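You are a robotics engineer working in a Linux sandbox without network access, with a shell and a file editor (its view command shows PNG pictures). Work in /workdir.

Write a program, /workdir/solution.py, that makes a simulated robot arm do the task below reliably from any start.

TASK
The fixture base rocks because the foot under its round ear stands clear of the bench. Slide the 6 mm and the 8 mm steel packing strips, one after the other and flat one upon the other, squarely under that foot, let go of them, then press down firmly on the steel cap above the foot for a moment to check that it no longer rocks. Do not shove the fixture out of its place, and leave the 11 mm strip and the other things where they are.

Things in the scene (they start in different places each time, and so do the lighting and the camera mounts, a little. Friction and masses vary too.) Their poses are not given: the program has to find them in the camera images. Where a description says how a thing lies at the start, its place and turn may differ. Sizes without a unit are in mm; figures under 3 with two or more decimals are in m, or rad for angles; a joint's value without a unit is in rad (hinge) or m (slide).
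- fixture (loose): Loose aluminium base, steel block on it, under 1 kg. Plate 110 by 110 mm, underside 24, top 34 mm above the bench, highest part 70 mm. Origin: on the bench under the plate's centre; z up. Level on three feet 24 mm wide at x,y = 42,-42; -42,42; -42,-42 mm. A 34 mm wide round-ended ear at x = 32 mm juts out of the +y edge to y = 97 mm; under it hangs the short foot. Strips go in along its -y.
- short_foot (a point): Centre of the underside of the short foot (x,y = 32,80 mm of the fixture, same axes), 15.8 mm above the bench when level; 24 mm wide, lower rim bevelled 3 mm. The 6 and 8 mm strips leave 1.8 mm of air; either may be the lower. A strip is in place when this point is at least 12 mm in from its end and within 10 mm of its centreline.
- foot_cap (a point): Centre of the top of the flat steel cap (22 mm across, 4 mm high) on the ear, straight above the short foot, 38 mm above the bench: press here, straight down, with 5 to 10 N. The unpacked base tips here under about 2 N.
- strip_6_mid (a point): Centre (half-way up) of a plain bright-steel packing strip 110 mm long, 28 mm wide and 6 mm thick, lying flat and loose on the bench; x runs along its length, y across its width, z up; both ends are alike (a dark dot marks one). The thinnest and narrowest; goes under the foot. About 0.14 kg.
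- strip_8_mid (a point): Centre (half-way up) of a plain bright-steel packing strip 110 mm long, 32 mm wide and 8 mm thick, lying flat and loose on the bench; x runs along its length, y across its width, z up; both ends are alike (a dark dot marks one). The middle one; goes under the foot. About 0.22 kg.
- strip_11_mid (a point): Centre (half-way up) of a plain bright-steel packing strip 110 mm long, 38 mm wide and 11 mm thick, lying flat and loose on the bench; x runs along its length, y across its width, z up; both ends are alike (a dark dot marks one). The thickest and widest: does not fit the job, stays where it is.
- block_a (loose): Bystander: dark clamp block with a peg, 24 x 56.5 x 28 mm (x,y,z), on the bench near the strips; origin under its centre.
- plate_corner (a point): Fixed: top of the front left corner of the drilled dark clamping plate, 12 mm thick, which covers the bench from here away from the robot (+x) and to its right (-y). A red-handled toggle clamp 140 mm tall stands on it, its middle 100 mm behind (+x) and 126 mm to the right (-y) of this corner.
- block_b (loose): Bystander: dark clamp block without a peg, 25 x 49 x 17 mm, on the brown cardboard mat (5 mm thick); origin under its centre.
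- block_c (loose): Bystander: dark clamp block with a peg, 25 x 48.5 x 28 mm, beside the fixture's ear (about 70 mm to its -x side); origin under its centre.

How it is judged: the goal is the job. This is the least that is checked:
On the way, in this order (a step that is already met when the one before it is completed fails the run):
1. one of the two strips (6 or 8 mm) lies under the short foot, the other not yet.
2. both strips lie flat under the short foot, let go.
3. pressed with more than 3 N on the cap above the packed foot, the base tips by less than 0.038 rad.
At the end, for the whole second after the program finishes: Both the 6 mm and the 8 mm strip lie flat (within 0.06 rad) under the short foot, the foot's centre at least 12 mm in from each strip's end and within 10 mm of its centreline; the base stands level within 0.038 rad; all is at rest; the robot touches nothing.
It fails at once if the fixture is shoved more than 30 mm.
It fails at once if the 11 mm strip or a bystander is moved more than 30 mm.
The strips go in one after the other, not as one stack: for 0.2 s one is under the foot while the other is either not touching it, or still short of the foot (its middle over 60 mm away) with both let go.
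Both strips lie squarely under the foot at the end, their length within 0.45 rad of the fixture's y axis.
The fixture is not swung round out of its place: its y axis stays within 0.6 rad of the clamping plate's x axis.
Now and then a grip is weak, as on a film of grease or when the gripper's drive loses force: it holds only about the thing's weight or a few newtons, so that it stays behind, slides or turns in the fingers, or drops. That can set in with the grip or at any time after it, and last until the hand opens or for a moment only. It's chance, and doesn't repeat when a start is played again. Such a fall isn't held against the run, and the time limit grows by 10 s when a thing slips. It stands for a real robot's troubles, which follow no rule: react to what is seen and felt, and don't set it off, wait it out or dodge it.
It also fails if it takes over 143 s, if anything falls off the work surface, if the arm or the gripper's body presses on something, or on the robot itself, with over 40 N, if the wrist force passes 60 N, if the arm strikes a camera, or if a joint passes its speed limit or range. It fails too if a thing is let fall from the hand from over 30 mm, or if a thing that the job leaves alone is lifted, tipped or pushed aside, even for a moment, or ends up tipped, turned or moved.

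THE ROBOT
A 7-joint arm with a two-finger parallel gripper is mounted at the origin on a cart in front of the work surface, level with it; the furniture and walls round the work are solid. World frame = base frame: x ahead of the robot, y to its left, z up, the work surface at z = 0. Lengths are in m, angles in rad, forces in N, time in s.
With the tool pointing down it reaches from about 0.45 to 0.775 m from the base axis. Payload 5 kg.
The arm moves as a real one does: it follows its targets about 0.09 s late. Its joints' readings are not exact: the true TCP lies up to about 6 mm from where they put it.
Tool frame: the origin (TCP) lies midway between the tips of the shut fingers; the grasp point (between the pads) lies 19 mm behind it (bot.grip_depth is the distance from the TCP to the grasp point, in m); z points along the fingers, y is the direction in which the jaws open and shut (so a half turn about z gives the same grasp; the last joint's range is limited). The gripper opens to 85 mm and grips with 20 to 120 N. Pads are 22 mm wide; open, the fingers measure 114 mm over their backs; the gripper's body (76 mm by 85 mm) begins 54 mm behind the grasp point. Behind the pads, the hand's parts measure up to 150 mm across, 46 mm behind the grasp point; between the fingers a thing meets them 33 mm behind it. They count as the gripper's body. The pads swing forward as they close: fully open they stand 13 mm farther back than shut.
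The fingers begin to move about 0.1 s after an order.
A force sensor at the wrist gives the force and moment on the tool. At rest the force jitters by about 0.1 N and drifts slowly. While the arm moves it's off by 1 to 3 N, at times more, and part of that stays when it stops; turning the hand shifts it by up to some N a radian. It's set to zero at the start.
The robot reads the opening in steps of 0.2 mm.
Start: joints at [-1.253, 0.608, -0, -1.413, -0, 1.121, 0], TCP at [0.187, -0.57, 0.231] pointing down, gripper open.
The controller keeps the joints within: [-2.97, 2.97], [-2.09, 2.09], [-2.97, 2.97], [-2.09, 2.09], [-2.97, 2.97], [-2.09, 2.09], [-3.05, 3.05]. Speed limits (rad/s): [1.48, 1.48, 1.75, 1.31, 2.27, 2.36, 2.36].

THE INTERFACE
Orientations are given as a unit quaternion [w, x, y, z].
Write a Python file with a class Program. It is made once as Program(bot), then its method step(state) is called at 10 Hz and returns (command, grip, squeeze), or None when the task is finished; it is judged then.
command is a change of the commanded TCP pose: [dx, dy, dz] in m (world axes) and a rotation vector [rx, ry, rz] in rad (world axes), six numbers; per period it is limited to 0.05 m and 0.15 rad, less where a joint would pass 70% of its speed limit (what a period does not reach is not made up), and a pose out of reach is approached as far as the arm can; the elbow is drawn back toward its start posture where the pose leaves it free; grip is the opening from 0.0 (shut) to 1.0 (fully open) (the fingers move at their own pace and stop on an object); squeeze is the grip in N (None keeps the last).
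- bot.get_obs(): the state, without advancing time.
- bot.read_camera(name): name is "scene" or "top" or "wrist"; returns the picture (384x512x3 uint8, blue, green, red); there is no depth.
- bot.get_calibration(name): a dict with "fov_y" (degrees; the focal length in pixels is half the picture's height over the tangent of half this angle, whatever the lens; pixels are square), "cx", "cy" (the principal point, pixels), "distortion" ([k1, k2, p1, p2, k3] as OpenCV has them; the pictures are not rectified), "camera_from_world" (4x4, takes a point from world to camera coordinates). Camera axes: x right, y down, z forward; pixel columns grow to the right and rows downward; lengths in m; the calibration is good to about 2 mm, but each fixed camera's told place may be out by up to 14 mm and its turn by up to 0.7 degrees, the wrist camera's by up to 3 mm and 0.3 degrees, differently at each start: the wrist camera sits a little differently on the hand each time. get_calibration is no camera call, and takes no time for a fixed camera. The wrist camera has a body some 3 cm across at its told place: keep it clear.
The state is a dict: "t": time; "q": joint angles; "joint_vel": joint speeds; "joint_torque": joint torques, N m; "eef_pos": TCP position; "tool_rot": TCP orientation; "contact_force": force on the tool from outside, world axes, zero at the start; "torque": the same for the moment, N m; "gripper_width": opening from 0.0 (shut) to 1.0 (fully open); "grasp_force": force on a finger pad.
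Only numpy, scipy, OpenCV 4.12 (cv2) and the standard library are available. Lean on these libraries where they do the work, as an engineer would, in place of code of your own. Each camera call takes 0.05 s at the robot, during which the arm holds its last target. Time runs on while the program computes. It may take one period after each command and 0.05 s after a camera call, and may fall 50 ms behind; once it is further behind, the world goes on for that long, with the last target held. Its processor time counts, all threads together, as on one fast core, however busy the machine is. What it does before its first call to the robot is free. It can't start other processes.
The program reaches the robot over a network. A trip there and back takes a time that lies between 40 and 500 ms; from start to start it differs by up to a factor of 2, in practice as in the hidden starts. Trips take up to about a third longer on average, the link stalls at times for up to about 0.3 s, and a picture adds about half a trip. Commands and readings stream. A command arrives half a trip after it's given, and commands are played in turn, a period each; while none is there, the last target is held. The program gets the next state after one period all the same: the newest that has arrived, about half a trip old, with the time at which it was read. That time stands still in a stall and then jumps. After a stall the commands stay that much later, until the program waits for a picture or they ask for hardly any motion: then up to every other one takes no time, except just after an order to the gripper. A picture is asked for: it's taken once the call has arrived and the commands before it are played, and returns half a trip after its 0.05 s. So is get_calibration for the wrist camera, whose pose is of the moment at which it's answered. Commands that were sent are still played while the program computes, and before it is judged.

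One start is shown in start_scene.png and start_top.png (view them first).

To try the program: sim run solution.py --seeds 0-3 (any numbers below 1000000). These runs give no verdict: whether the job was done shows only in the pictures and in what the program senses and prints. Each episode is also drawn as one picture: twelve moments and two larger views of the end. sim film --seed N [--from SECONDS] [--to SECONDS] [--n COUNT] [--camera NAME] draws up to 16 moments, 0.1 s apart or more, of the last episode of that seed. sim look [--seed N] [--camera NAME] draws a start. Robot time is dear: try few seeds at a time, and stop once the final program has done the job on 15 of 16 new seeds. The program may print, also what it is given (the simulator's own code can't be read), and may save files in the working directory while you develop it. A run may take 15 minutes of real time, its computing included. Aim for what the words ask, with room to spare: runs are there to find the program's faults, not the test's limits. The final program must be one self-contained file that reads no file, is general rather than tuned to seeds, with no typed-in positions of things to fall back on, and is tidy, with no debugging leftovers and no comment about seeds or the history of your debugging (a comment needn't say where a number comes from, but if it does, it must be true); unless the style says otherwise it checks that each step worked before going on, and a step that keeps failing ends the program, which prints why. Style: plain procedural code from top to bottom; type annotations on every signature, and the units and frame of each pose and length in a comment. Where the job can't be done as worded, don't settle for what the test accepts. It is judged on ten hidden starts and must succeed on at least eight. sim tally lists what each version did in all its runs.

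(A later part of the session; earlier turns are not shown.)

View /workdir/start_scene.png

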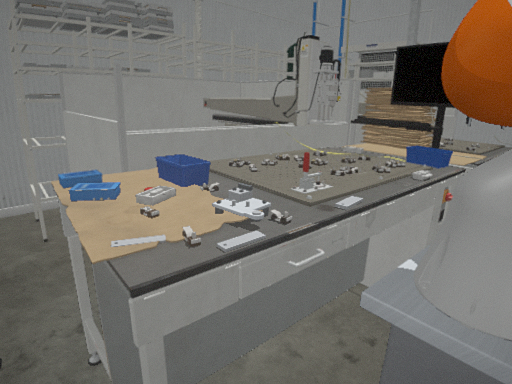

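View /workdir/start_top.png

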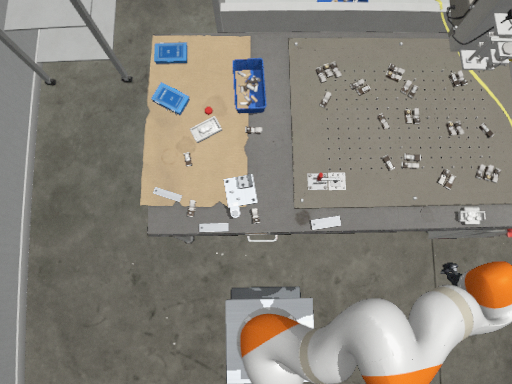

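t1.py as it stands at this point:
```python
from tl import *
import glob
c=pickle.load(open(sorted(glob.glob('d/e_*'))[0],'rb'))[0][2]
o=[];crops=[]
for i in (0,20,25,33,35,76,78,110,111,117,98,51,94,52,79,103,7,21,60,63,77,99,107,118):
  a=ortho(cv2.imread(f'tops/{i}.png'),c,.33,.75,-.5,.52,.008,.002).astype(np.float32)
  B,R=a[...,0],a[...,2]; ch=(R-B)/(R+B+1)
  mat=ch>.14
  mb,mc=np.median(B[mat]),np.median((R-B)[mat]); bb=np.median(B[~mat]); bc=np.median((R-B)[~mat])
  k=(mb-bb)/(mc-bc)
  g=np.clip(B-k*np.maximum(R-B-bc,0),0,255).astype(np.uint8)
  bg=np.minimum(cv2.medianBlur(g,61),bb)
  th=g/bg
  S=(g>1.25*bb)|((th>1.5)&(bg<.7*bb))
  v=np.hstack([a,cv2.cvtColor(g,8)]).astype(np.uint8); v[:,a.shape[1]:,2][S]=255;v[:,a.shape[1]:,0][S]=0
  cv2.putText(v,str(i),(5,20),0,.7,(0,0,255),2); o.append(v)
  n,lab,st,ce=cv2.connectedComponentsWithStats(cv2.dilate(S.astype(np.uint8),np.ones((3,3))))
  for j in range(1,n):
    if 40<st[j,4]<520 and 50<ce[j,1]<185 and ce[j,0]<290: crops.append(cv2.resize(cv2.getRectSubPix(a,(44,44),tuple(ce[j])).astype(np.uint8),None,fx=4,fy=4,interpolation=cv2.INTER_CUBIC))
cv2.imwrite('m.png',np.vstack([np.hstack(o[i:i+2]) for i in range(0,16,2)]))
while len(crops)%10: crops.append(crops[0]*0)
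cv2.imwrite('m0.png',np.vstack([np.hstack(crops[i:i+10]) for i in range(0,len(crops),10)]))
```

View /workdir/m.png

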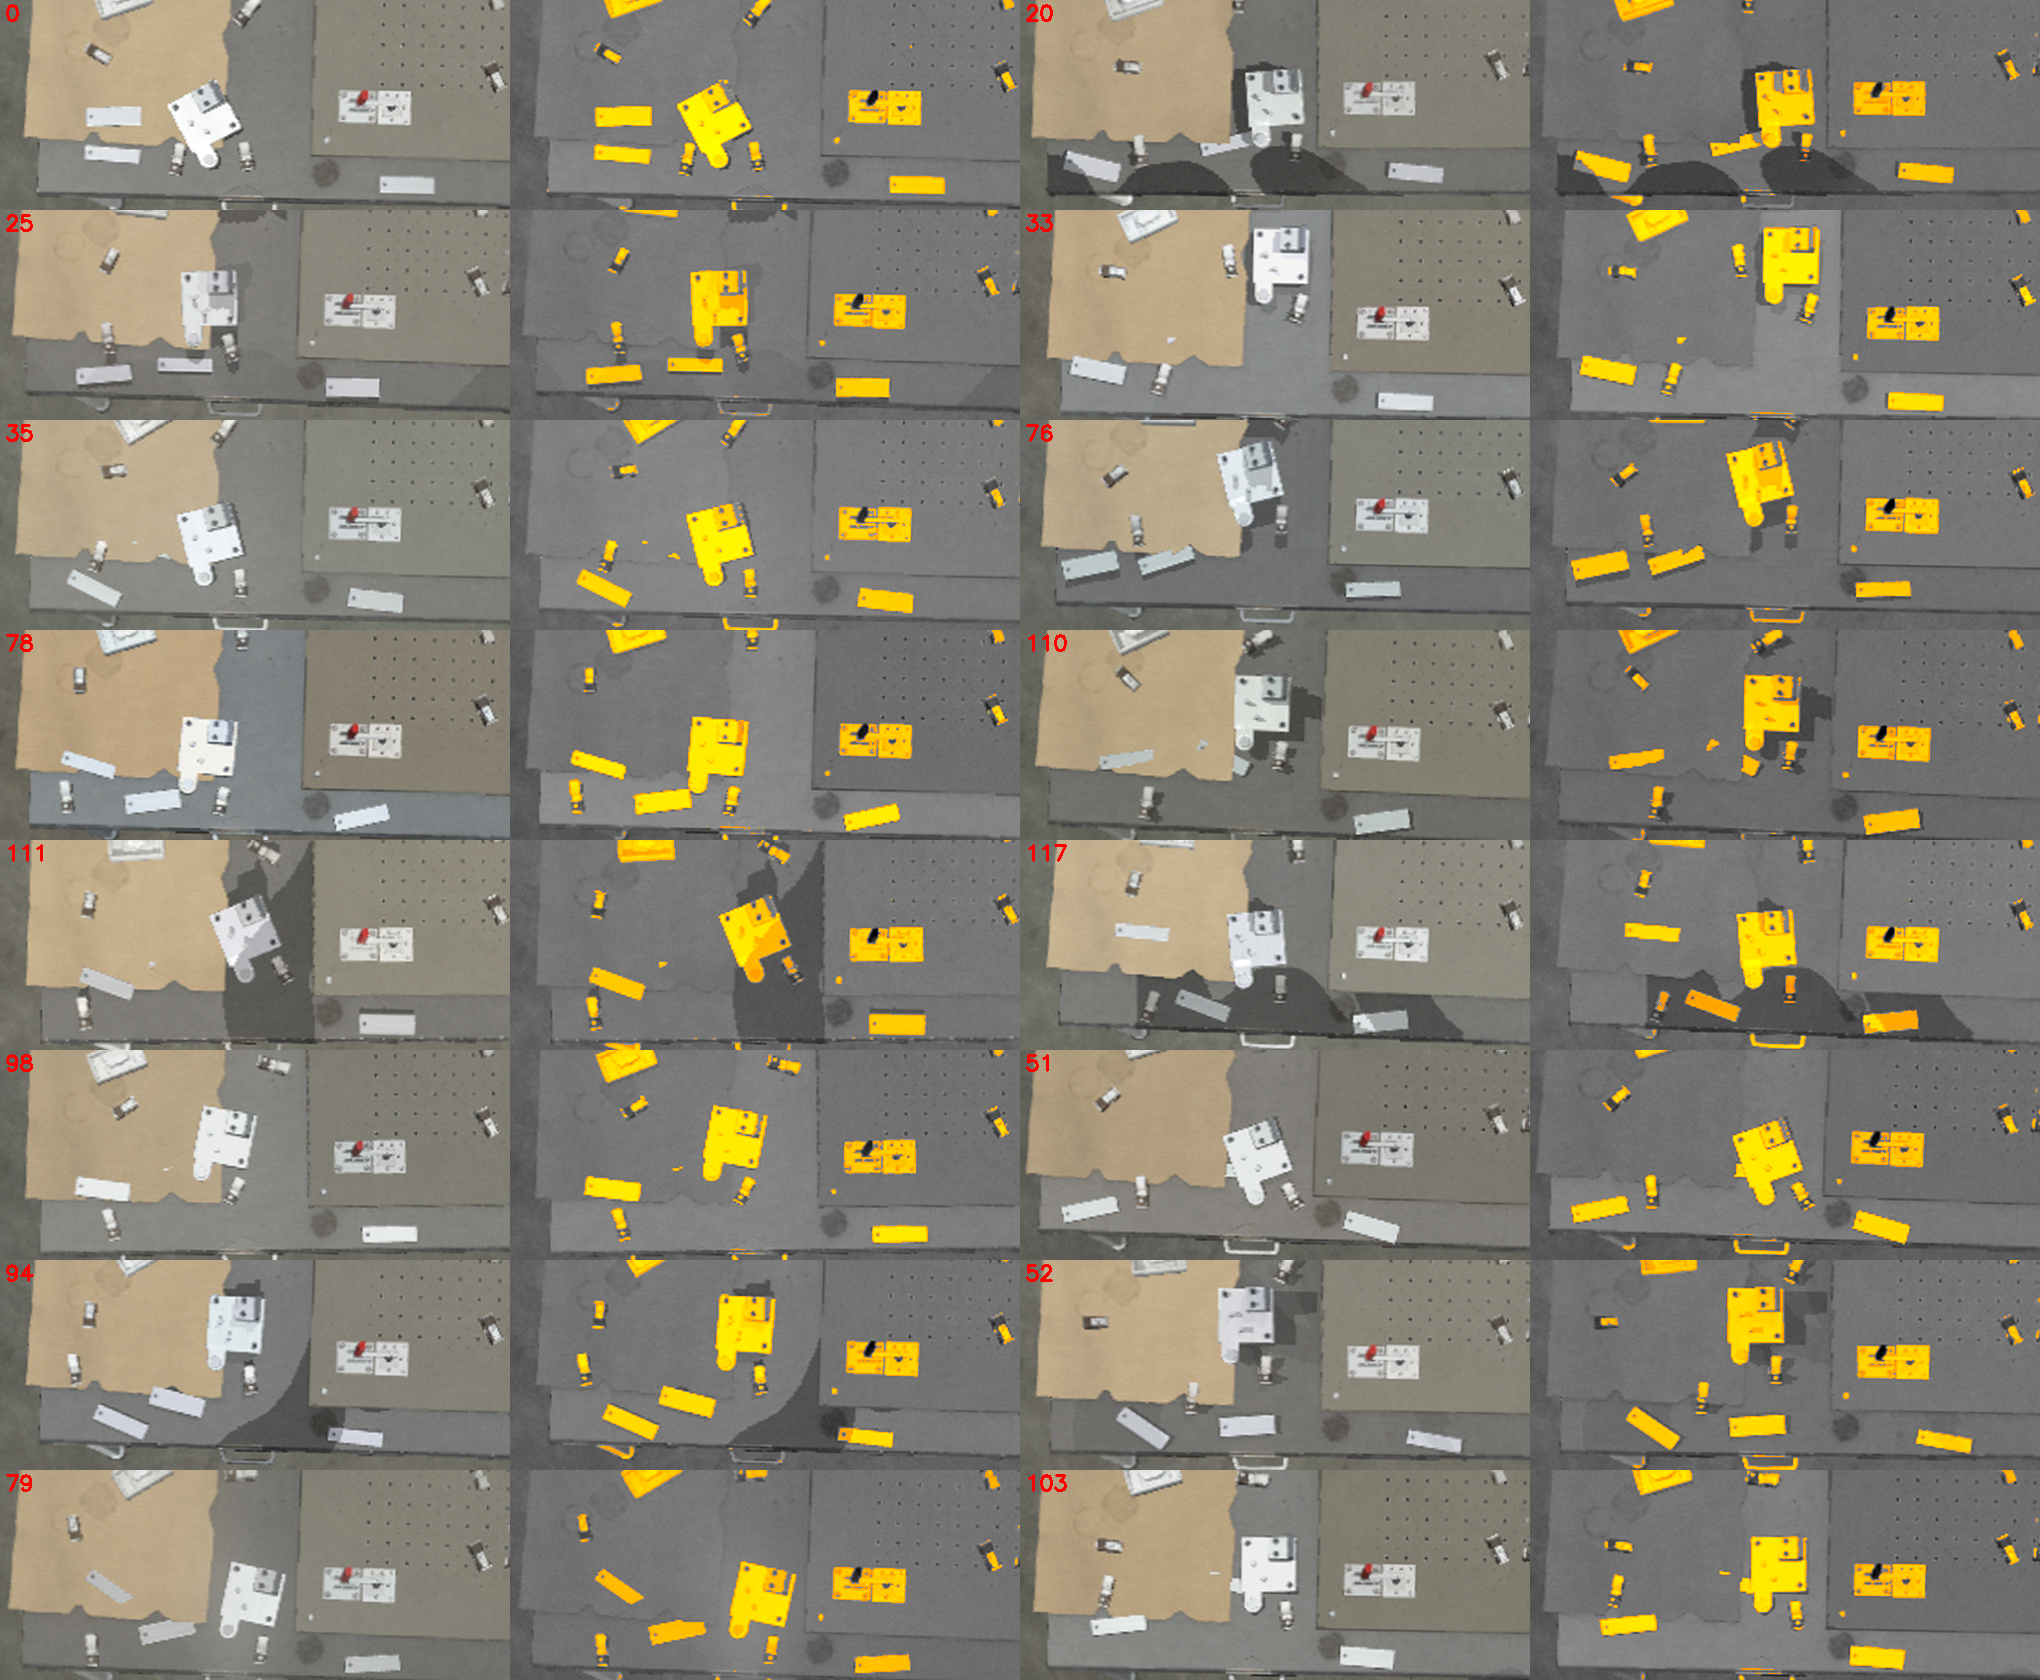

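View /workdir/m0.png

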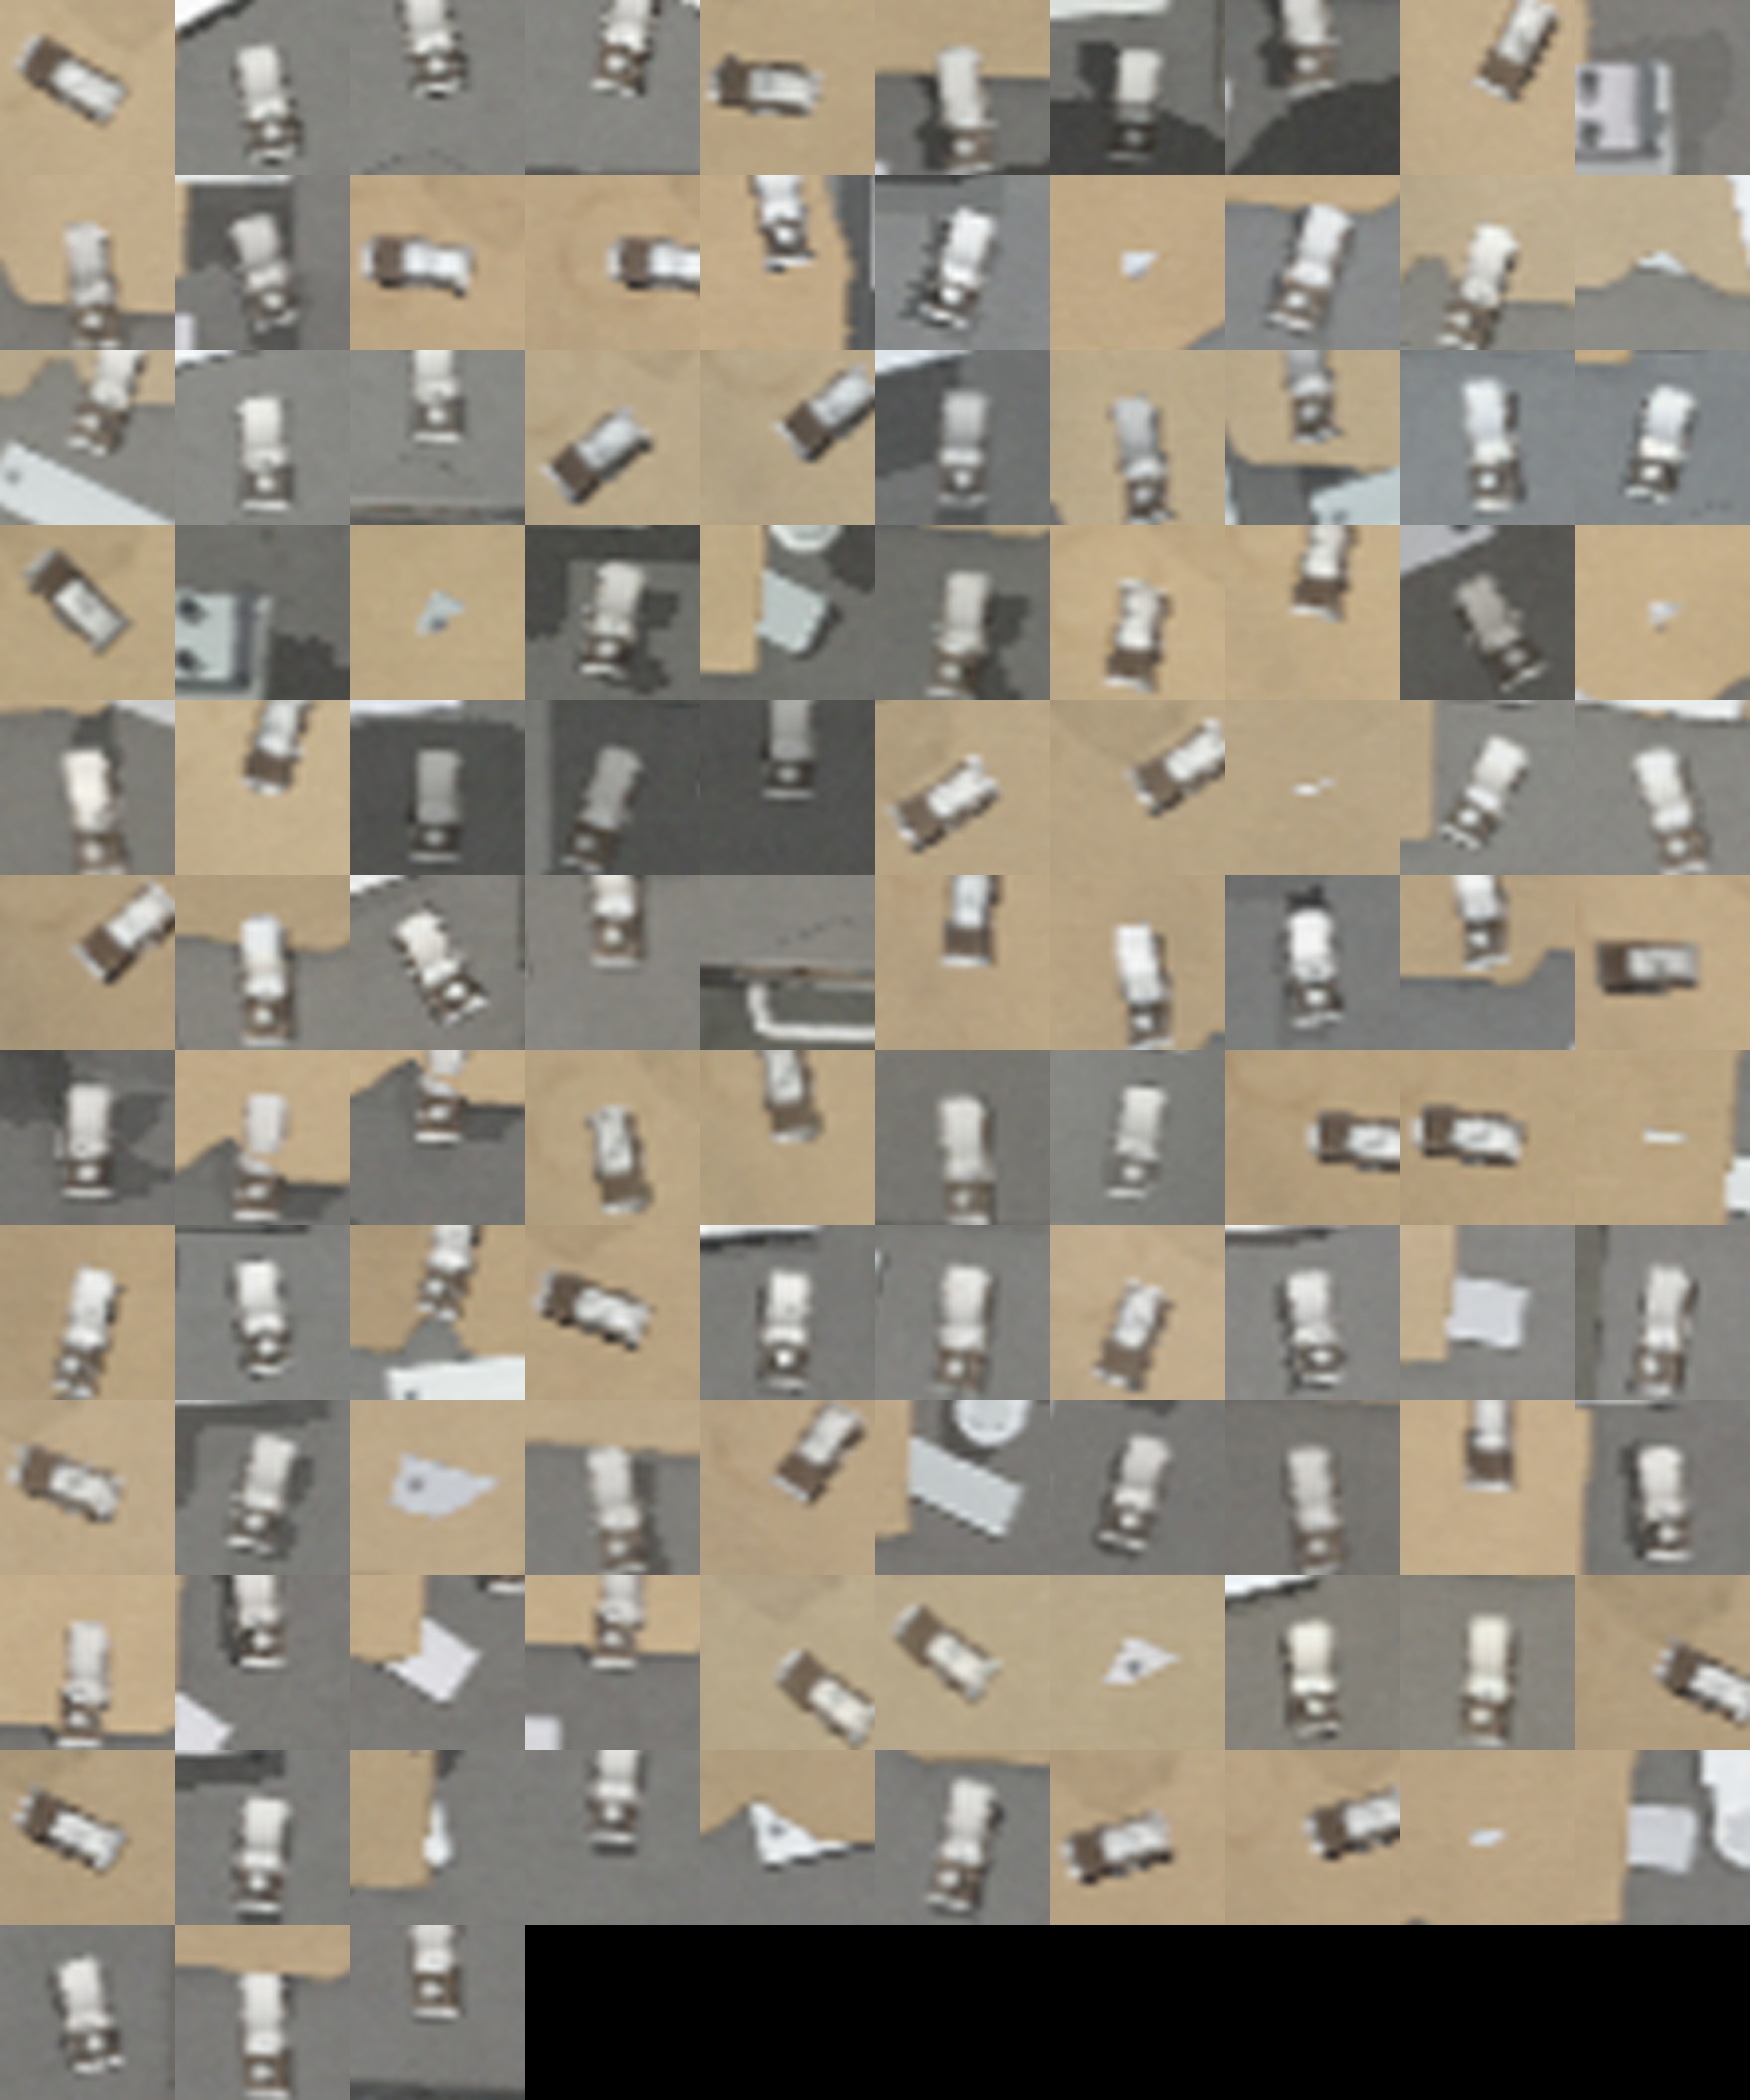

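```bash
cd /workdir; cat > p1.py <<'E'
"""Pack the short foot of a rocking fixture with the 6 mm and 8 mm strips, then press on its cap.

The top camera gives the layout, the wrist camera the exact poses, and touch the heights.
Lengths are in m, angles in rad, forces in N and times in s. A pose is a 4x4 matrix.
Frames:
  world    the robot's base frame, as its joint readings have it; z up
  tool     origin at the TCP, z along the fingers, y across the jaws, +x toward the wrist camera
  fixture  origin on the bench under the plate's centre, the ear toward +y, z up
  strip    origin at the middle of its underside, z up, +x toward the nose (the end that goes in first)
"""
from dataclasses import dataclass, field
from typing import Any, Callable, Generator, Optional

import cv2
import numpy as np
from scipy.optimize import least_squares
from scipy.spatial.transform import Rotation

Array = np.ndarray
Order = tuple[list[float], float, float]  # pose change (m, rad; world axes), opening (0..1), squeeze (N)
Steps = Generator[Order, None, Any]

# The things (m).
STRIP_LENGTH = 0.110
THIN, MIDDLE, THICK = (0.028, 0.006), (0.032, 0.008), (0.038, 0.011)  # width, thickness of each strip
FOOT = np.array([0.032, 0.080])  # the short foot's centre, fixture frame
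PLATE_HALF, PLATE_TOP, FIXTURE_TOP = 0.055, 0.034, 0.070
EAR_RADIUS, CAP_TOP, FOOT_GAP = 0.017, 0.038, 0.0158
BLOCK_TOP = 0.028

# The hand (m, tool frame).
MAX_OPENING = 0.085
PAD_HALF, PAD_LENGTH, FINGER_THICKNESS = 0.011, 0.037, 0.0145

# The top camera's map of the bench: columns along world x, rows along world y (m).
MAP_CORNER, MAP_SIZE, MAP_CELL = np.array([0.35, -0.56]), (220, 560), 0.002
MAX_REACH = 0.775  # m from the base axis


class Failure(Exception):
    """The job cannot go on; the message says why."""


@dataclass
class Box:
    """Something that stands on the bench."""
    pose: Array  # world pose of the middle of its footprint
    half: tuple[float, float]  # m, half its size along its own x and y
    top: float  # m above the bench


@dataclass
class Strip:
    """What is known of one packing strip."""
    pose: Array  # strip frame in the world
    size: tuple[float, float]  # m, width and thickness
    shown: float = 1.0  # share of it that the top camera saw
    guesses: Array = field(default_factory=lambda: np.zeros((0, 3)))  # equally likely world x, y (m), yaw (rad)


@dataclass
class View:
    """One picture, free of lens distortion."""
    colour: Array  # blue, green, red as floats
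    intrinsics: Array  # 3x3, pixels
    pose: Array  # camera frame in the world


# ---------------------------------------------------------------- geometry

def pose_at(x: float = 0.0, y: float = 0.0, z: float = 0.0,
            yaw: float = 0.0, pitch: float = 0.0, roll: float = 0.0) -> Array:
    """Pose from a position (m) and turns about z, y and x in that order (rad), in the parent frame."""
    pose = np.eye(4)
    pose[:3, :3] = Rotation.from_euler("ZYX", [yaw, pitch, roll]).as_matrix()
    pose[:3, 3] = x, y, z
    return pose


def yaw_of(pose: Array) -> float:
    """Heading (rad) of a pose's x axis in its parent frame."""
    return float(np.arctan2(pose[1, 0], pose[0, 0]))


def transform(pose: Array, points: Array) -> Array:
    """Points (m) of a pose's own frame, in its parent frame."""
    return points @ pose[:3, :3].T + pose[:3, 3]


def rectangle(half_x: float, half_y: float, z: float = 0.0) -> Array:
    """Corners (m), anticlockwise from above, of a level rectangle round a frame's z axis."""
    return np.array([[half_x, -half_y, z], [half_x, half_y, z], [-half_x, half_y, z], [-half_x, -half_y, z]])


def ear_outline() -> Array:
    """Outline of the ear's top (m, fixture frame), anticlockwise from above."""
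    arc = np.linspace(0.0, np.pi, 13)
    tip = FOOT + EAR_RADIUS * np.stack([np.cos(arc), np.sin(arc)], 1)
    line = np.vstack([[tip[0, 0], PLATE_HALF], tip, [tip[-1, 0], PLATE_HALF]])
    return np.column_stack([line, np.full(len(line), PLATE_TOP)])


# ---------------------------------------------------------------- pictures

def make_view(image: Array, calibration: dict[str, Any], pose: Array) -> View:
    """Undistort a picture taken by a camera at the given world pose."""
    focal = image.shape[0] / 2 / np.tan(np.radians(calibration["fov_y"]) / 2)  # pixels
    intrinsics = np.array([[focal, 0, calibration["cx"]], [0, focal, calibration["cy"]], [0, 0, 1]])
    lens = np.asarray(calibration["distortion"], float)
    maps = cv2.initUndistortRectifyMap(intrinsics, lens, None, intrinsics, image.shape[1::-1], cv2.CV_32FC1)
    colour = cv2.remap(image.astype(np.float32), *maps, cv2.INTER_CUBIC, borderMode=cv2.BORDER_REPLICATE)
    return View(colour, intrinsics, pose)


def project(view: View, points: Array) -> Array:
    """Pixels at which world points (m) appear."""
    rays = (points - view.pose[:3, 3]) @ view.pose[:3, :3] @ view.intrinsics.T
    return rays[..., :2] / rays[..., 2:]


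def rectify(view: View, image: Array, plane: Array, size: tuple[int, int], cell: float) -> Array:
    """Resample a layer of a view on the xy plane of a world pose: pixel (0, 0) at its origin, `cell` m apart."""
    to_camera = (np.linalg.inv(view.pose) @ plane)[:3, [0, 1, 3]] * [cell, cell, 1.0]
    return cv2.warpPerspective(image, view.intrinsics @ to_camera, size,
                               flags=cv2.INTER_LINEAR | cv2.WARP_INVERSE_MAP)


def warmth(colour: Array) -> Array:
    """How much redder than blue each pixel is (-1..1): high on cardboard, near zero on steel and bench."""
    return (colour[..., 2] - colour[..., 0]) / (colour[..., 2] + colour[..., 0] + 10.0)


def whiteness(colour: Array) -> Array:
    """Brightness in which the cardboard comes out darker than steel, even than steel in shadow."""
    return colour[..., 0] - 1.2 * np.maximum(colour[..., 2] - colour[..., 0] - 8.0, 0.0)


# ---------------------------------------------------------------- the layout, from the top camera

def fill_outline(layer: Array, points: Array, corner: Array, value: float) -> None:
    """Fill a polygon (m) on a map layer whose pixel (0, 0) lies at `corner` (m, same frame)."""
    pixels = np.round((points[:, :2] - corner) / MAP_CELL * 16).astype(np.int32)
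    cv2.fillPoly(layer, [pixels], value, shift=4)


def match_shape(inside: Array, around: Array, outlines: list[Array], yaws: Array) -> tuple[Array, Array]:
    """For each map cell, the best score (m^2) of a shape there and the yaw (rad) that gives it.

    The score sums `inside` over the shape (outlines in m, its own frame) less `around` over a rim round it.
    """
    radius = int(max(np.linalg.norm(line[:, :2], axis=1).max() for line in outlines) / MAP_CELL) + 4
    best, best_yaw = np.full(inside.shape, -np.inf, np.float32), np.zeros(inside.shape)
    for yaw in yaws:
        shape = np.zeros((2 * radius + 1, 2 * radius + 1), np.float32)
        for line in outlines:
            fill_outline(shape, transform(pose_at(yaw=yaw), line), np.full(2, -radius * MAP_CELL), 1.0)
        rim = cv2.dilate(shape, np.ones((7, 7))) - shape
        score = (cv2.filter2D(inside, -1, shape, borderType=cv2.BORDER_CONSTANT)
                 - cv2.filter2D(around, -1, rim, borderType=cv2.BORDER_CONSTANT)) * MAP_CELL ** 2
        best_yaw[score > best] = yaw
        best = np.maximum(best, score)
    return best, best_yaw


def best_match(score: Array, yaws: Array) -> tuple[Array, float]:
    """World pose and score (m^2) of the best cell of a match."""
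    row, column = np.unravel_index(score.argmax(), score.shape)
    x, y = MAP_CORNER + MAP_CELL * np.array([column, row])
    return pose_at(x, y, yaw=yaws[row, column]), float(score[row, column])


def map_layers(view: View) -> tuple[Array, Array, Array]:
    """Masks of bright metal, cardboard and the clamp blocks' dark brown on the map of the bench."""
    colour = rectify(view, view.colour, pose_at(*MAP_CORNER, MIDDLE[1]), MAP_SIZE, MAP_CELL)
    blue, red = colour[..., 0], colour[..., 2]
    warm = warmth(colour) > 0.11
    bench_level, bench_tint = np.median(blue[~warm]), np.median((red - blue)[~warm])
    gain = (np.median(blue[warm]) - bench_level) / (np.median((red - blue)[warm]) - bench_tint)
    grey = np.clip(blue - gain * np.maximum(red - blue - bench_tint, 0), 0, 255).astype(np.uint8)
    nearby = cv2.medianBlur(grey, 61)
    metal = (grey > 1.25 * bench_level) | ((grey > 1.5 * nearby) & (nearby < 0.7 * bench_level))
    mat = warm & ~metal & (red > 0.75 * np.median(red[warm]))
    brown = (warmth(colour) > 0.08) & (grey < 0.85 * bench_level) & ~mat
    brown = cv2.morphologyEx(brown.astype(np.uint8), cv2.MORPH_OPEN, np.ones((2, 2))) > 0
    return metal, mat, brown


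def blob_boxes(metal: Array, brown: Array) -> list[tuple[Box, bool]]:
    """A box round each cluster of metal on the map, and whether it has the brown of a clamp block."""
    beside_metal = cv2.dilate(metal.astype(np.uint8), np.ones((11, 11))) > 0
    solid = cv2.morphologyEx((metal | brown & beside_metal).astype(np.uint8), cv2.MORPH_CLOSE, np.ones((4, 4)))
    count, labels = cv2.connectedComponents(solid)
    boxes = []
    for label in range(1, count):
        blob = labels == label
        if (blob & metal).sum() >= 12:
            centre, size, degrees = cv2.minAreaRect(cv2.findNonZero(blob.astype(np.uint8)))
            pose = pose_at(*(MAP_CORNER + MAP_CELL * np.array(centre)), yaw=np.radians(degrees))
            half = (np.array(size) / 2 + 1.5) * MAP_CELL
            boxes.append((Box(pose, tuple(half), BLOCK_TOP), (blob & brown).sum() >= 12))
    return boxes


def apparent_width(view: View, pose: Array) -> float:
    """Distance (m) between the long edges of a strip at about this world pose."""
    cell = 0.0005
    patch = rectify(view, whiteness(view.colour), pose @ pose_at(-0.045, -0.028, MIDDLE[1]), (180, 112), cell)
    slope = cv2.GaussianBlur(np.diff(patch.mean(1)), (1, 0), 0, sigmaY=2.0).ravel()
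    return float(slope.argmin() - slope.argmax()) * cell


def read_layout(view: View) -> tuple[Array, list[Strip], list[Box], Array]:
    """The fixture's world pose, the strips (thin, middle, thick), the other things and the metal mask."""
    metal, mat, brown = map_layers(view)
    rows, columns = np.indices(metal.shape)
    reachable = np.hypot(MAP_CORNER[0] + columns * MAP_CELL, MAP_CORNER[1] + rows * MAP_CELL) < MAX_REACH

    bright = metal.astype(np.float32)
    outlines = [rectangle(PLATE_HALF, PLATE_HALF), ear_outline()]
    score, yaws = match_shape(2 * bright - 1, bright, outlines, np.pi / 2 + np.arange(-0.8, 0.81, 0.08))
    fixture, area = best_match(np.where(reachable, score, -1), yaws)
    if area < 0.006:
        raise Failure("the fixture is not in the top picture")
    covered = np.zeros(metal.shape, np.float32)
    for line in outlines:
        fill_outline(covered, transform(fixture, line), MAP_CORNER, 1.0)
    covered = cv2.dilate(covered, np.ones((7, 7)))
    eye = view.pose[:3, 3]  # the plate's top is higher than the map's plane, so it appears shifted
    fixture[:2, 3] += (eye[:2] - fixture[:2, 3]) * (PLATE_TOP - MIDDLE[1]) / (eye[2] - MIDDLE[1])
    metal = metal & (covered == 0)

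    # The cardboard can hide much of a strip: it neither confirms nor rules out a strip, bare bench rules it out.
    near_mat = cv2.dilate(mat.astype(np.uint8), np.ones((3, 3))) > 0
    evidence = np.select([metal, near_mat | (covered > 0)], [1.0, 0.0], -1.0).astype(np.float32)
    for box, is_block in blob_boxes(metal, brown):
        if is_block and max(box.half) < 0.042:
            fill_outline(evidence, transform(box.pose, rectangle(*box.half)), MAP_CORNER, -1.0)
    outline = rectangle(STRIP_LENGTH / 2, THIN[0] / 2)
    wide = cv2.morphologyEx(metal.astype(np.uint8), cv2.MORPH_OPEN,
                            cv2.getStructuringElement(cv2.MORPH_ELLIPSE, (23, 23)))
    evidence[cv2.dilate(wide, np.ones((31, 31))) > 0] = -1.0
    score, yaws = match_shape(evidence, 0.3 * (evidence > 0).astype(np.float32), [outline], np.pi / 2 + np.arange(-0.9, 0.91, 0.06))
    score[~reachable] = -1
    found, rest = [], metal.astype(np.float32)
    for _ in range(3):
        pose, area = best_match(score, yaws)
        if area < 1e-5:
            raise Failure("fewer than three strips show in the top picture")
        shown = area / (STRIP_LENGTH * THIN[0])
        found.append((apparent_width(view, pose) if shown > 0.6 else shown * THIN[0], shown, pose))
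        fill_outline(rest, transform(pose, rectangle(0.061, 0.025)), MAP_CORNER, 0.0)
        fill_outline(score, transform(pose, rectangle(0.112, 0.040)), MAP_CORNER, -1.0)
    found.sort(key=lambda entry: entry[0])
    strips = [Strip(pose, size, shown) for (_, shown, pose), size in zip(found, (THIN, MIDDLE, THICK))]
    print([ (round(f[0]*1e3,1),round(f[1],2)) for f in found], end=' ')
    return fixture, strips, [box for box, _ in blob_boxes(rest > 0, brown)], metal
E
cat > t2.py <<'E'
import sys,time,pickle,glob,importlib
import numpy as np,cv2
P=importlib.import_module(sys.argv[1])
c=pickle.load(open(sorted(glob.glob('d/e_*'))[0],'rb'))[0][2]
o=[]
for i in range(120):
  v=P.make_view(cv2.imread(f'tops/{i}.png'),c,np.linalg.inv(c['camera_from_world']))
  a=np.clip(P.rectify(v,v.colour,P.pose_at(*P.MAP_CORNER,.008),P.MAP_SIZE,P.MAP_CELL),0,255).astype(np.uint8)
  def dr(p,pts,col): cv2.polylines(a,[np.round((P.transform(p,pts)[:,:2]-P.MAP_CORNER)/P.MAP_CELL*16).astype(np.int32)],True,col,1,cv2.LINE_AA,4)
  t=time.process_time(); print(i,end=' ')
  try:
    f,S,B,m=P.read_layout(v)
    dr(f,P.rectangle(.055,.055),(0,160,0));dr(f,P.ear_outline(),(0,160,0))
    for s,col in zip(S,[(255,0,0),(255,0,255),(0,0,255)]): dr(s.pose,P.rectangle(.055,s.size[0]/2),col)
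    for b in B: dr(b.pose,P.rectangle(*b.half),(0,255,255))
    print('%.2f'%(time.process_time()-t))
  except P.Failure as e: print(e)
  a=np.ascontiguousarray(a.transpose(1,0,2)[::-1,::-1][30:,20:500]); cv2.putText(a,str(i),(5,20),0,.7,(0,0,255),2); o.append(a)
for k in range(3): cv2.imwrite(f'm{k}.png',np.vstack([np.hstack(o[i:i+4]) for i in range(40*k,40*k+40,4)]))
E
python3 t2.py p1
```

View /workdir/m0.png

```text
0 [(26.5, 0.99), (32.5, 1.0), (37.0, 1.0)] 0.74
1 [(24.5, 0.88), (32.0, 1.02), (37.5, 1.01)] 0.75
2 [(21.0, 0.83), (31.5, 1.0), (36.5, 0.97)] 0.80
3 [(27.0, 0.91), (30.5, 1.08), (37.5, 1.0)] 0.76
4 [(26.5, 0.95), (31.0, 1.06), (37.0, 1.0)] 0.76
5 [(26.5, 1.0), (29.0, 1.03), (36.0, 1.02)] 0.76
6 [(26.5, 1.0), (29.5, 1.04), (36.5, 0.99)] 0.88
7 [(27.0, 0.94), (27.0, 0.87), (37.5, 1.0)] 0.81
8 [(27.0, 0.99), (30.5, 1.03), (37.0, 1.01)] 0.77
9 [(31.0, 1.03), (32.5, 0.81), (37.0, 1.02)] 0.73
10 [(27.5, 0.96), (30.5, 0.99), (37.0, 1.01)] 0.72
11 [(27.0, 0.93), (31.5, 1.08), (41.5, 0.88)] 0.76
12 [(27.0, 0.95), (31.0, 1.04), (33.0, 0.82)] 0.76
13 [(26.5, 0.96), (29.5, 1.04), (38.5, 1.01)] 0.87
14 [(22.0, 0.93), (31.0, 1.06), (38.0, 0.99)] 0.82
15 [(27.0, 1.02), (31.5, 1.02), (37.5, 1.01)] 0.74
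16 [(26.5, 0.92), (31.5, 0.84), (36.5, 0.99)] 0.80
17 [(28.0, 0.92), (31.5, 1.07), (36.5, 1.02)] 0.73
18 [(27.5, 0.98), (29.0, 1.03), (32.0, 0.88)] 0.82
19 [(26.5, 0.88), (30.5, 1.03), (37.0, 1.0)] 0.80
20 [(23.5, 0.97), (31.0, 1.0), (37.5, 0.88)] 0.74
21 [(-4.5, 0.82), (9.9, 0.35), (27.0, 0.61)] 0.74
22 [(27.0, 1.0), (30.0, 1.04), (36.5, 1.01)] 0.71
23 [(24.0, 0.95), (31.5, 0.99), (37.0, 0.99)] 0.72
24 [(27.0, 1.03), (31.5, 1.01), (37.0, 1.0)] 0.77
25 [(31.0, 1.02), (34.0, 0.84), (36.5, 0.91)] 0.74
26 [(24.0, 0.84), (27.0, 0.91), (31.0, 1.02)] 0.71
27 [(26.5, 0.91), (31.0, 1.05), (32.0, 0.84)] 0.86
28 [(27.0, 1.02), (31.0, 1.04), (37.0, 0.99)] 0.76
29 [(27.0, 1.02), (31.0, 1.01), (37.0, 0.98)] 0.97
30 [(27.0, 0.9), (31.0, 1.02), (37.5, 1.0)] 0.94
31 [(26.0, 0.86), (30.5, 1.06), (36.5, 1.02)] 0.92
32 [(27.0, 1.01), (30.5, 1.02), (37.0, 0.99)] 0.80
33 [(33.0, 1.03), (33.5, 0.82), (35.5, 1.01)] 0.83
34 [(25.0, 0.89), (27.0, 1.0), (31.0, 1.02)] 0.76
35 [(-5.0, 0.83), (31.0, 1.04), (37.0, 0.97)] 0.86
36 [(27.0, 0.97), (30.5, 1.05), (36.5, 0.99)] 0.91
37 [(29.0, 1.05), (30.0, 1.01), (37.0, 1.01)] 0.82
38 [(26.5, 1.01), (29.0, 1.04), (31.0, 1.04)] 0.83
39 [(27.0, 1.02), (32.5, 1.03), (36.5, 1.0)] 0.89
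40 [(27.5, 0.92), (32.0, 1.01), (36.5, 1.0)] 1.10
41 [(31.0, 1.08), (33.0, 0.84), (37.5, 0.99)] 1.10
42 [(26.5, 0.96), (30.5, 1.04), (36.5, 0.99)] 0.97
43 [(27.5, 0.99), (31.0, 1.03), (36.5, 1.02)] 0.82
44 [(27.0, 0.94), (31.5, 1.02), (38.5, 0.97)] 0.79
45 [(27.0, 0.89), (37.5, 1.02), (39.5, 0.93)] 0.87
46 [(27.0, 0.97), (30.5, 1.02), (37.0, 1.01)] 0.80
47 [(27.0, 1.0), (31.0, 1.04), (37.0, 1.02)] 0.75
48 [(14.0, 0.98), (31.0, 1.06), (36.5, 0.99)] 0.78
49 [(26.5, 1.0), (30.5, 1.0), (36.5, 0.99)] 0.79
50 [(26.5, 0.94), (30.5, 1.01), (36.5, 0.99)] 0.77
51 [(31.5, 1.03), (34.0, 0.85), (37.0, 1.02)] 0.76
52 [(27.0, 0.95), (32.5, 0.99), (37.0, 0.98)] 0.82
53 [(27.5, 0.93), (30.5, 1.02), (37.5, 1.02)] 0.78
54 [(27.5, 0.97), (31.0, 1.08), (36.0, 0.98)] 0.76
55 [(26.5, 0.91), (30.5, 1.04), (37.0, 0.97)] 0.79
56 [(30.0, 0.99), (33.5, 0.88), (37.5, 0.98)] 0.81
57 [(30.5, 0.99), (33.0, 0.84), (36.5, 1.0)] 1.10
58 [(31.0, 1.03), (31.0, 0.91), (37.0, 1.01)] 1.19
59 [(27.0, 1.02), (30.0, 1.03), (37.0, 1.0)] 0.99
60 [(-5.0, 0.82), (31.0, 0.99), (37.0, 1.0)] 1.20
61 [(27.5, 1.04), (29.5, 1.04), (36.5, 0.99)] 1.10
62 [(27.0, 1.02), (31.0, 1.01), (38.0, 1.0)] 1.01
63 [(30.5, 1.03), (31.0, 0.86), (37.0, 0.96)] 0.79
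64 [(9.5, 0.34), (12.6, 0.45), (31.0, 0.85)] 0.80
65 [(30.5, 1.04), (34.0, 0.83), (37.0, 0.97)] 0.81
66 [(27.5, 0.93), (31.0, 1.03), (36.5, 0.99)] 0.78
67 [(26.5, 0.84), (30.5, 1.06), (36.5, 0.96)] 0.75
68 [(31.5, 1.01), (31.5, 0.92), (37.0, 0.99)] 0.78
69 [(31.0, 1.03), (33.5, 0.84), (36.5, 0.97)] 0.72
70 [(31.5, 1.05), (31.5, 0.94), (37.0, 0.98)] 0.70
71 [(27.5, 0.94), (31.5, 1.02), (37.0, 0.96)] 0.75
72 [(22.5, 0.95), (26.0, 0.85), (36.5, 0.99)] 0.75
73 [(26.5, 0.95), (31.5, 1.02), (37.0, 0.98)] 0.75
74 [(27.0, 1.02), (32.0, 1.06), (37.5, 1.0)] 0.71
75 [(26.5, 0.93), (29.5, 1.06), (37.5, 1.02)] 0.73
76 [(31.5, 0.98), (33.5, 0.9), (38.0, 0.99)] 0.82
77 [(22.5, 0.95), (26.5, 0.75), (36.5, 1.0)] 0.75
78 [(27.5, 1.05), (30.5, 1.02), (36.5, 0.98)] 0.79
79 [(24.5, 0.91), (27.5, 0.85), (37.0, 0.97)] 0.71
80 [(31.5, 1.04), (33.5, 0.86), (37.0, 0.99)] 0.79
81 [(31.0, 1.01), (31.5, 0.88), (36.5, 0.98)] 0.79
82 [(29.0, 1.03), (30.5, 1.01), (36.5, 1.0)] 0.71
83 [(26.5, 0.92), (31.5, 1.04), (35.5, 1.0)] 0.71
84 [(23.0, 0.81), (27.0, 0.96), (37.0, 1.01)] 0.74
85 [(27.0, 0.95), (30.5, 1.04), (37.0, 0.96)] 0.80
86 [(24.5, 0.89), (31.5, 0.99), (37.5, 1.0)] 0.74
87 [(27.5, 0.98), (32.0, 0.88), (37.5, 0.98)] 0.72
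88 [(26.5, 0.92), (32.5, 1.02), (37.0, 1.03)] 0.73
89 [(26.0, 0.98), (31.0, 1.08), (36.5, 0.99)] 0.71
90 [(28.0, 1.01), (30.0, 0.97), (38.0, 1.0)] 0.70
91 [(27.0, 1.03), (31.0, 1.05), (31.5, 0.91)] 0.71
92 [(27.0, 0.94), (33.0, 1.03), (36.5, 0.99)] 0.75
93 [(27.0, 1.0), (30.0, 1.04), (37.0, 1.0)] 0.81
94 [(31.5, 1.06), (32.5, 0.94), (37.0, 1.03)] 0.73
95 [(23.0, 0.84), (27.5, 0.98), (31.5, 1.05)] 0.79
96 [(28.0, 0.85), (30.0, 1.03), (37.0, 0.97)] 0.83
97 [(31.0, 1.03), (34.0, 0.91), (37.5, 0.99)] 0.76
98 [(23.5, 0.84), (31.0, 1.04), (37.0, 1.0)] 0.75
99 [(32.0, 0.8), (33.0, 0.93), (37.0, 1.02)] 0.75
100 [(28.0, 0.99), (30.5, 1.05), (37.0, 1.01)] 0.75
101 [(26.5, 0.91), (30.5, 0.98), (37.0, 0.99)] 0.76
102 [(28.5, 0.96), (31.0, 1.06), (37.0, 1.01)] 0.75
103 [(22.5, 0.85), (31.0, 1.06), (36.5, 0.98)] 0.80
104 [(28.0, 0.98), (31.0, 1.05), (37.0, 1.01)] 0.77
105 [(27.0, 0.99), (30.5, 1.04), (36.0, 0.98)] 0.75
106 [(22.5, 0.96), (28.0, 0.94), (38.0, 1.0)] 0.93
107 [(26.5, 1.01), (34.0, 0.82), (37.0, 0.99)] 0.89
108 [(27.5, 1.02), (31.0, 1.03), (37.5, 0.99)] 0.77
109 [(24.0, 0.8), (26.5, 0.61), (37.5, 1.0)] 0.81
110 [(14.0, 0.5), (27.0, 0.91), (32.0, 0.89)] 0.81
111 [(30.0, 0.96), (32.5, 1.04), (40.0, 1.0)] 0.84
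112 [(27.0, 0.97), (31.0, 1.01), (37.0, 0.97)] 0.74
113 [(26.5, 0.98), (30.0, 1.04), (36.0, 0.98)] 0.73
114 [(26.5, 0.97), (29.5, 1.04), (36.5, 1.0)] 0.72
115 [(25.5, 0.99), (31.5, 1.04), (36.5, 0.99)] 0.73
116 [(27.0, 1.0), (30.0, 1.05), (37.0, 1.0)] 0.78
117 [(27.0, 1.01), (31.5, 0.95), (37.0, 0.98)] 0.73
118 [(23.5, 0.89), (26.5, 0.99), (36.5, 0.98)] 0.77
119 [(26.0, 0.92), (34.0, 0.82), (37.5, 0.99)] 0.75
```

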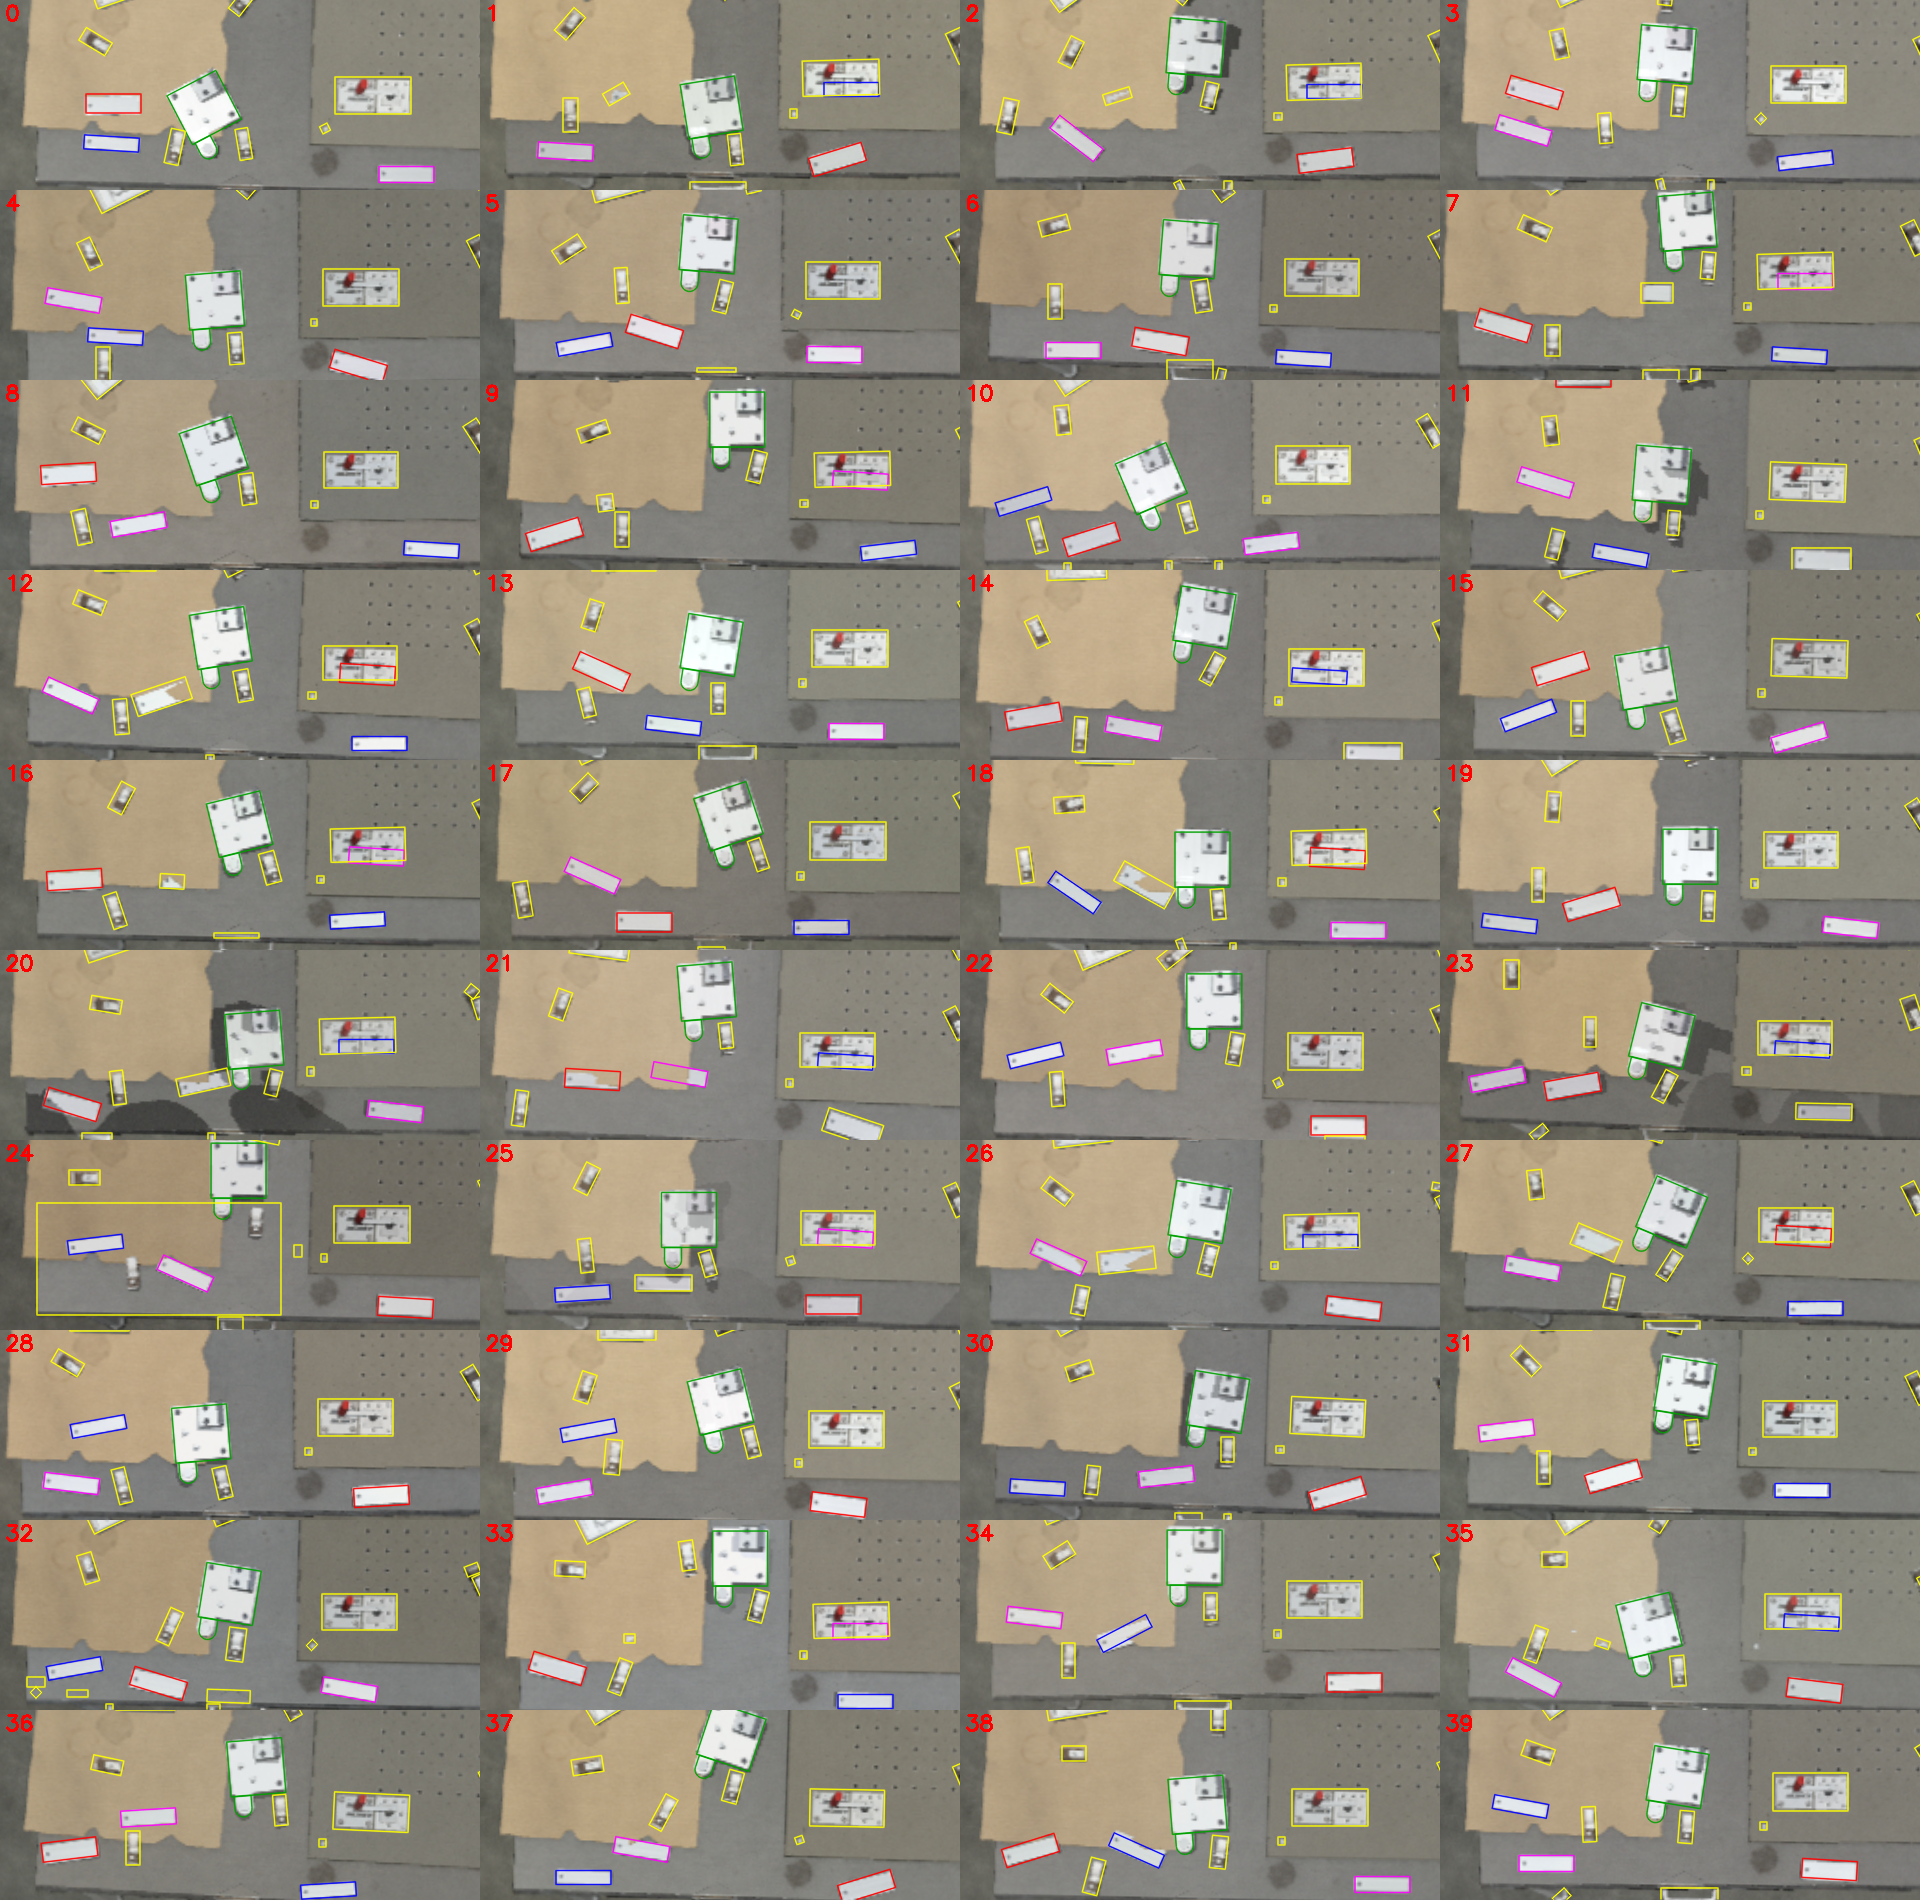

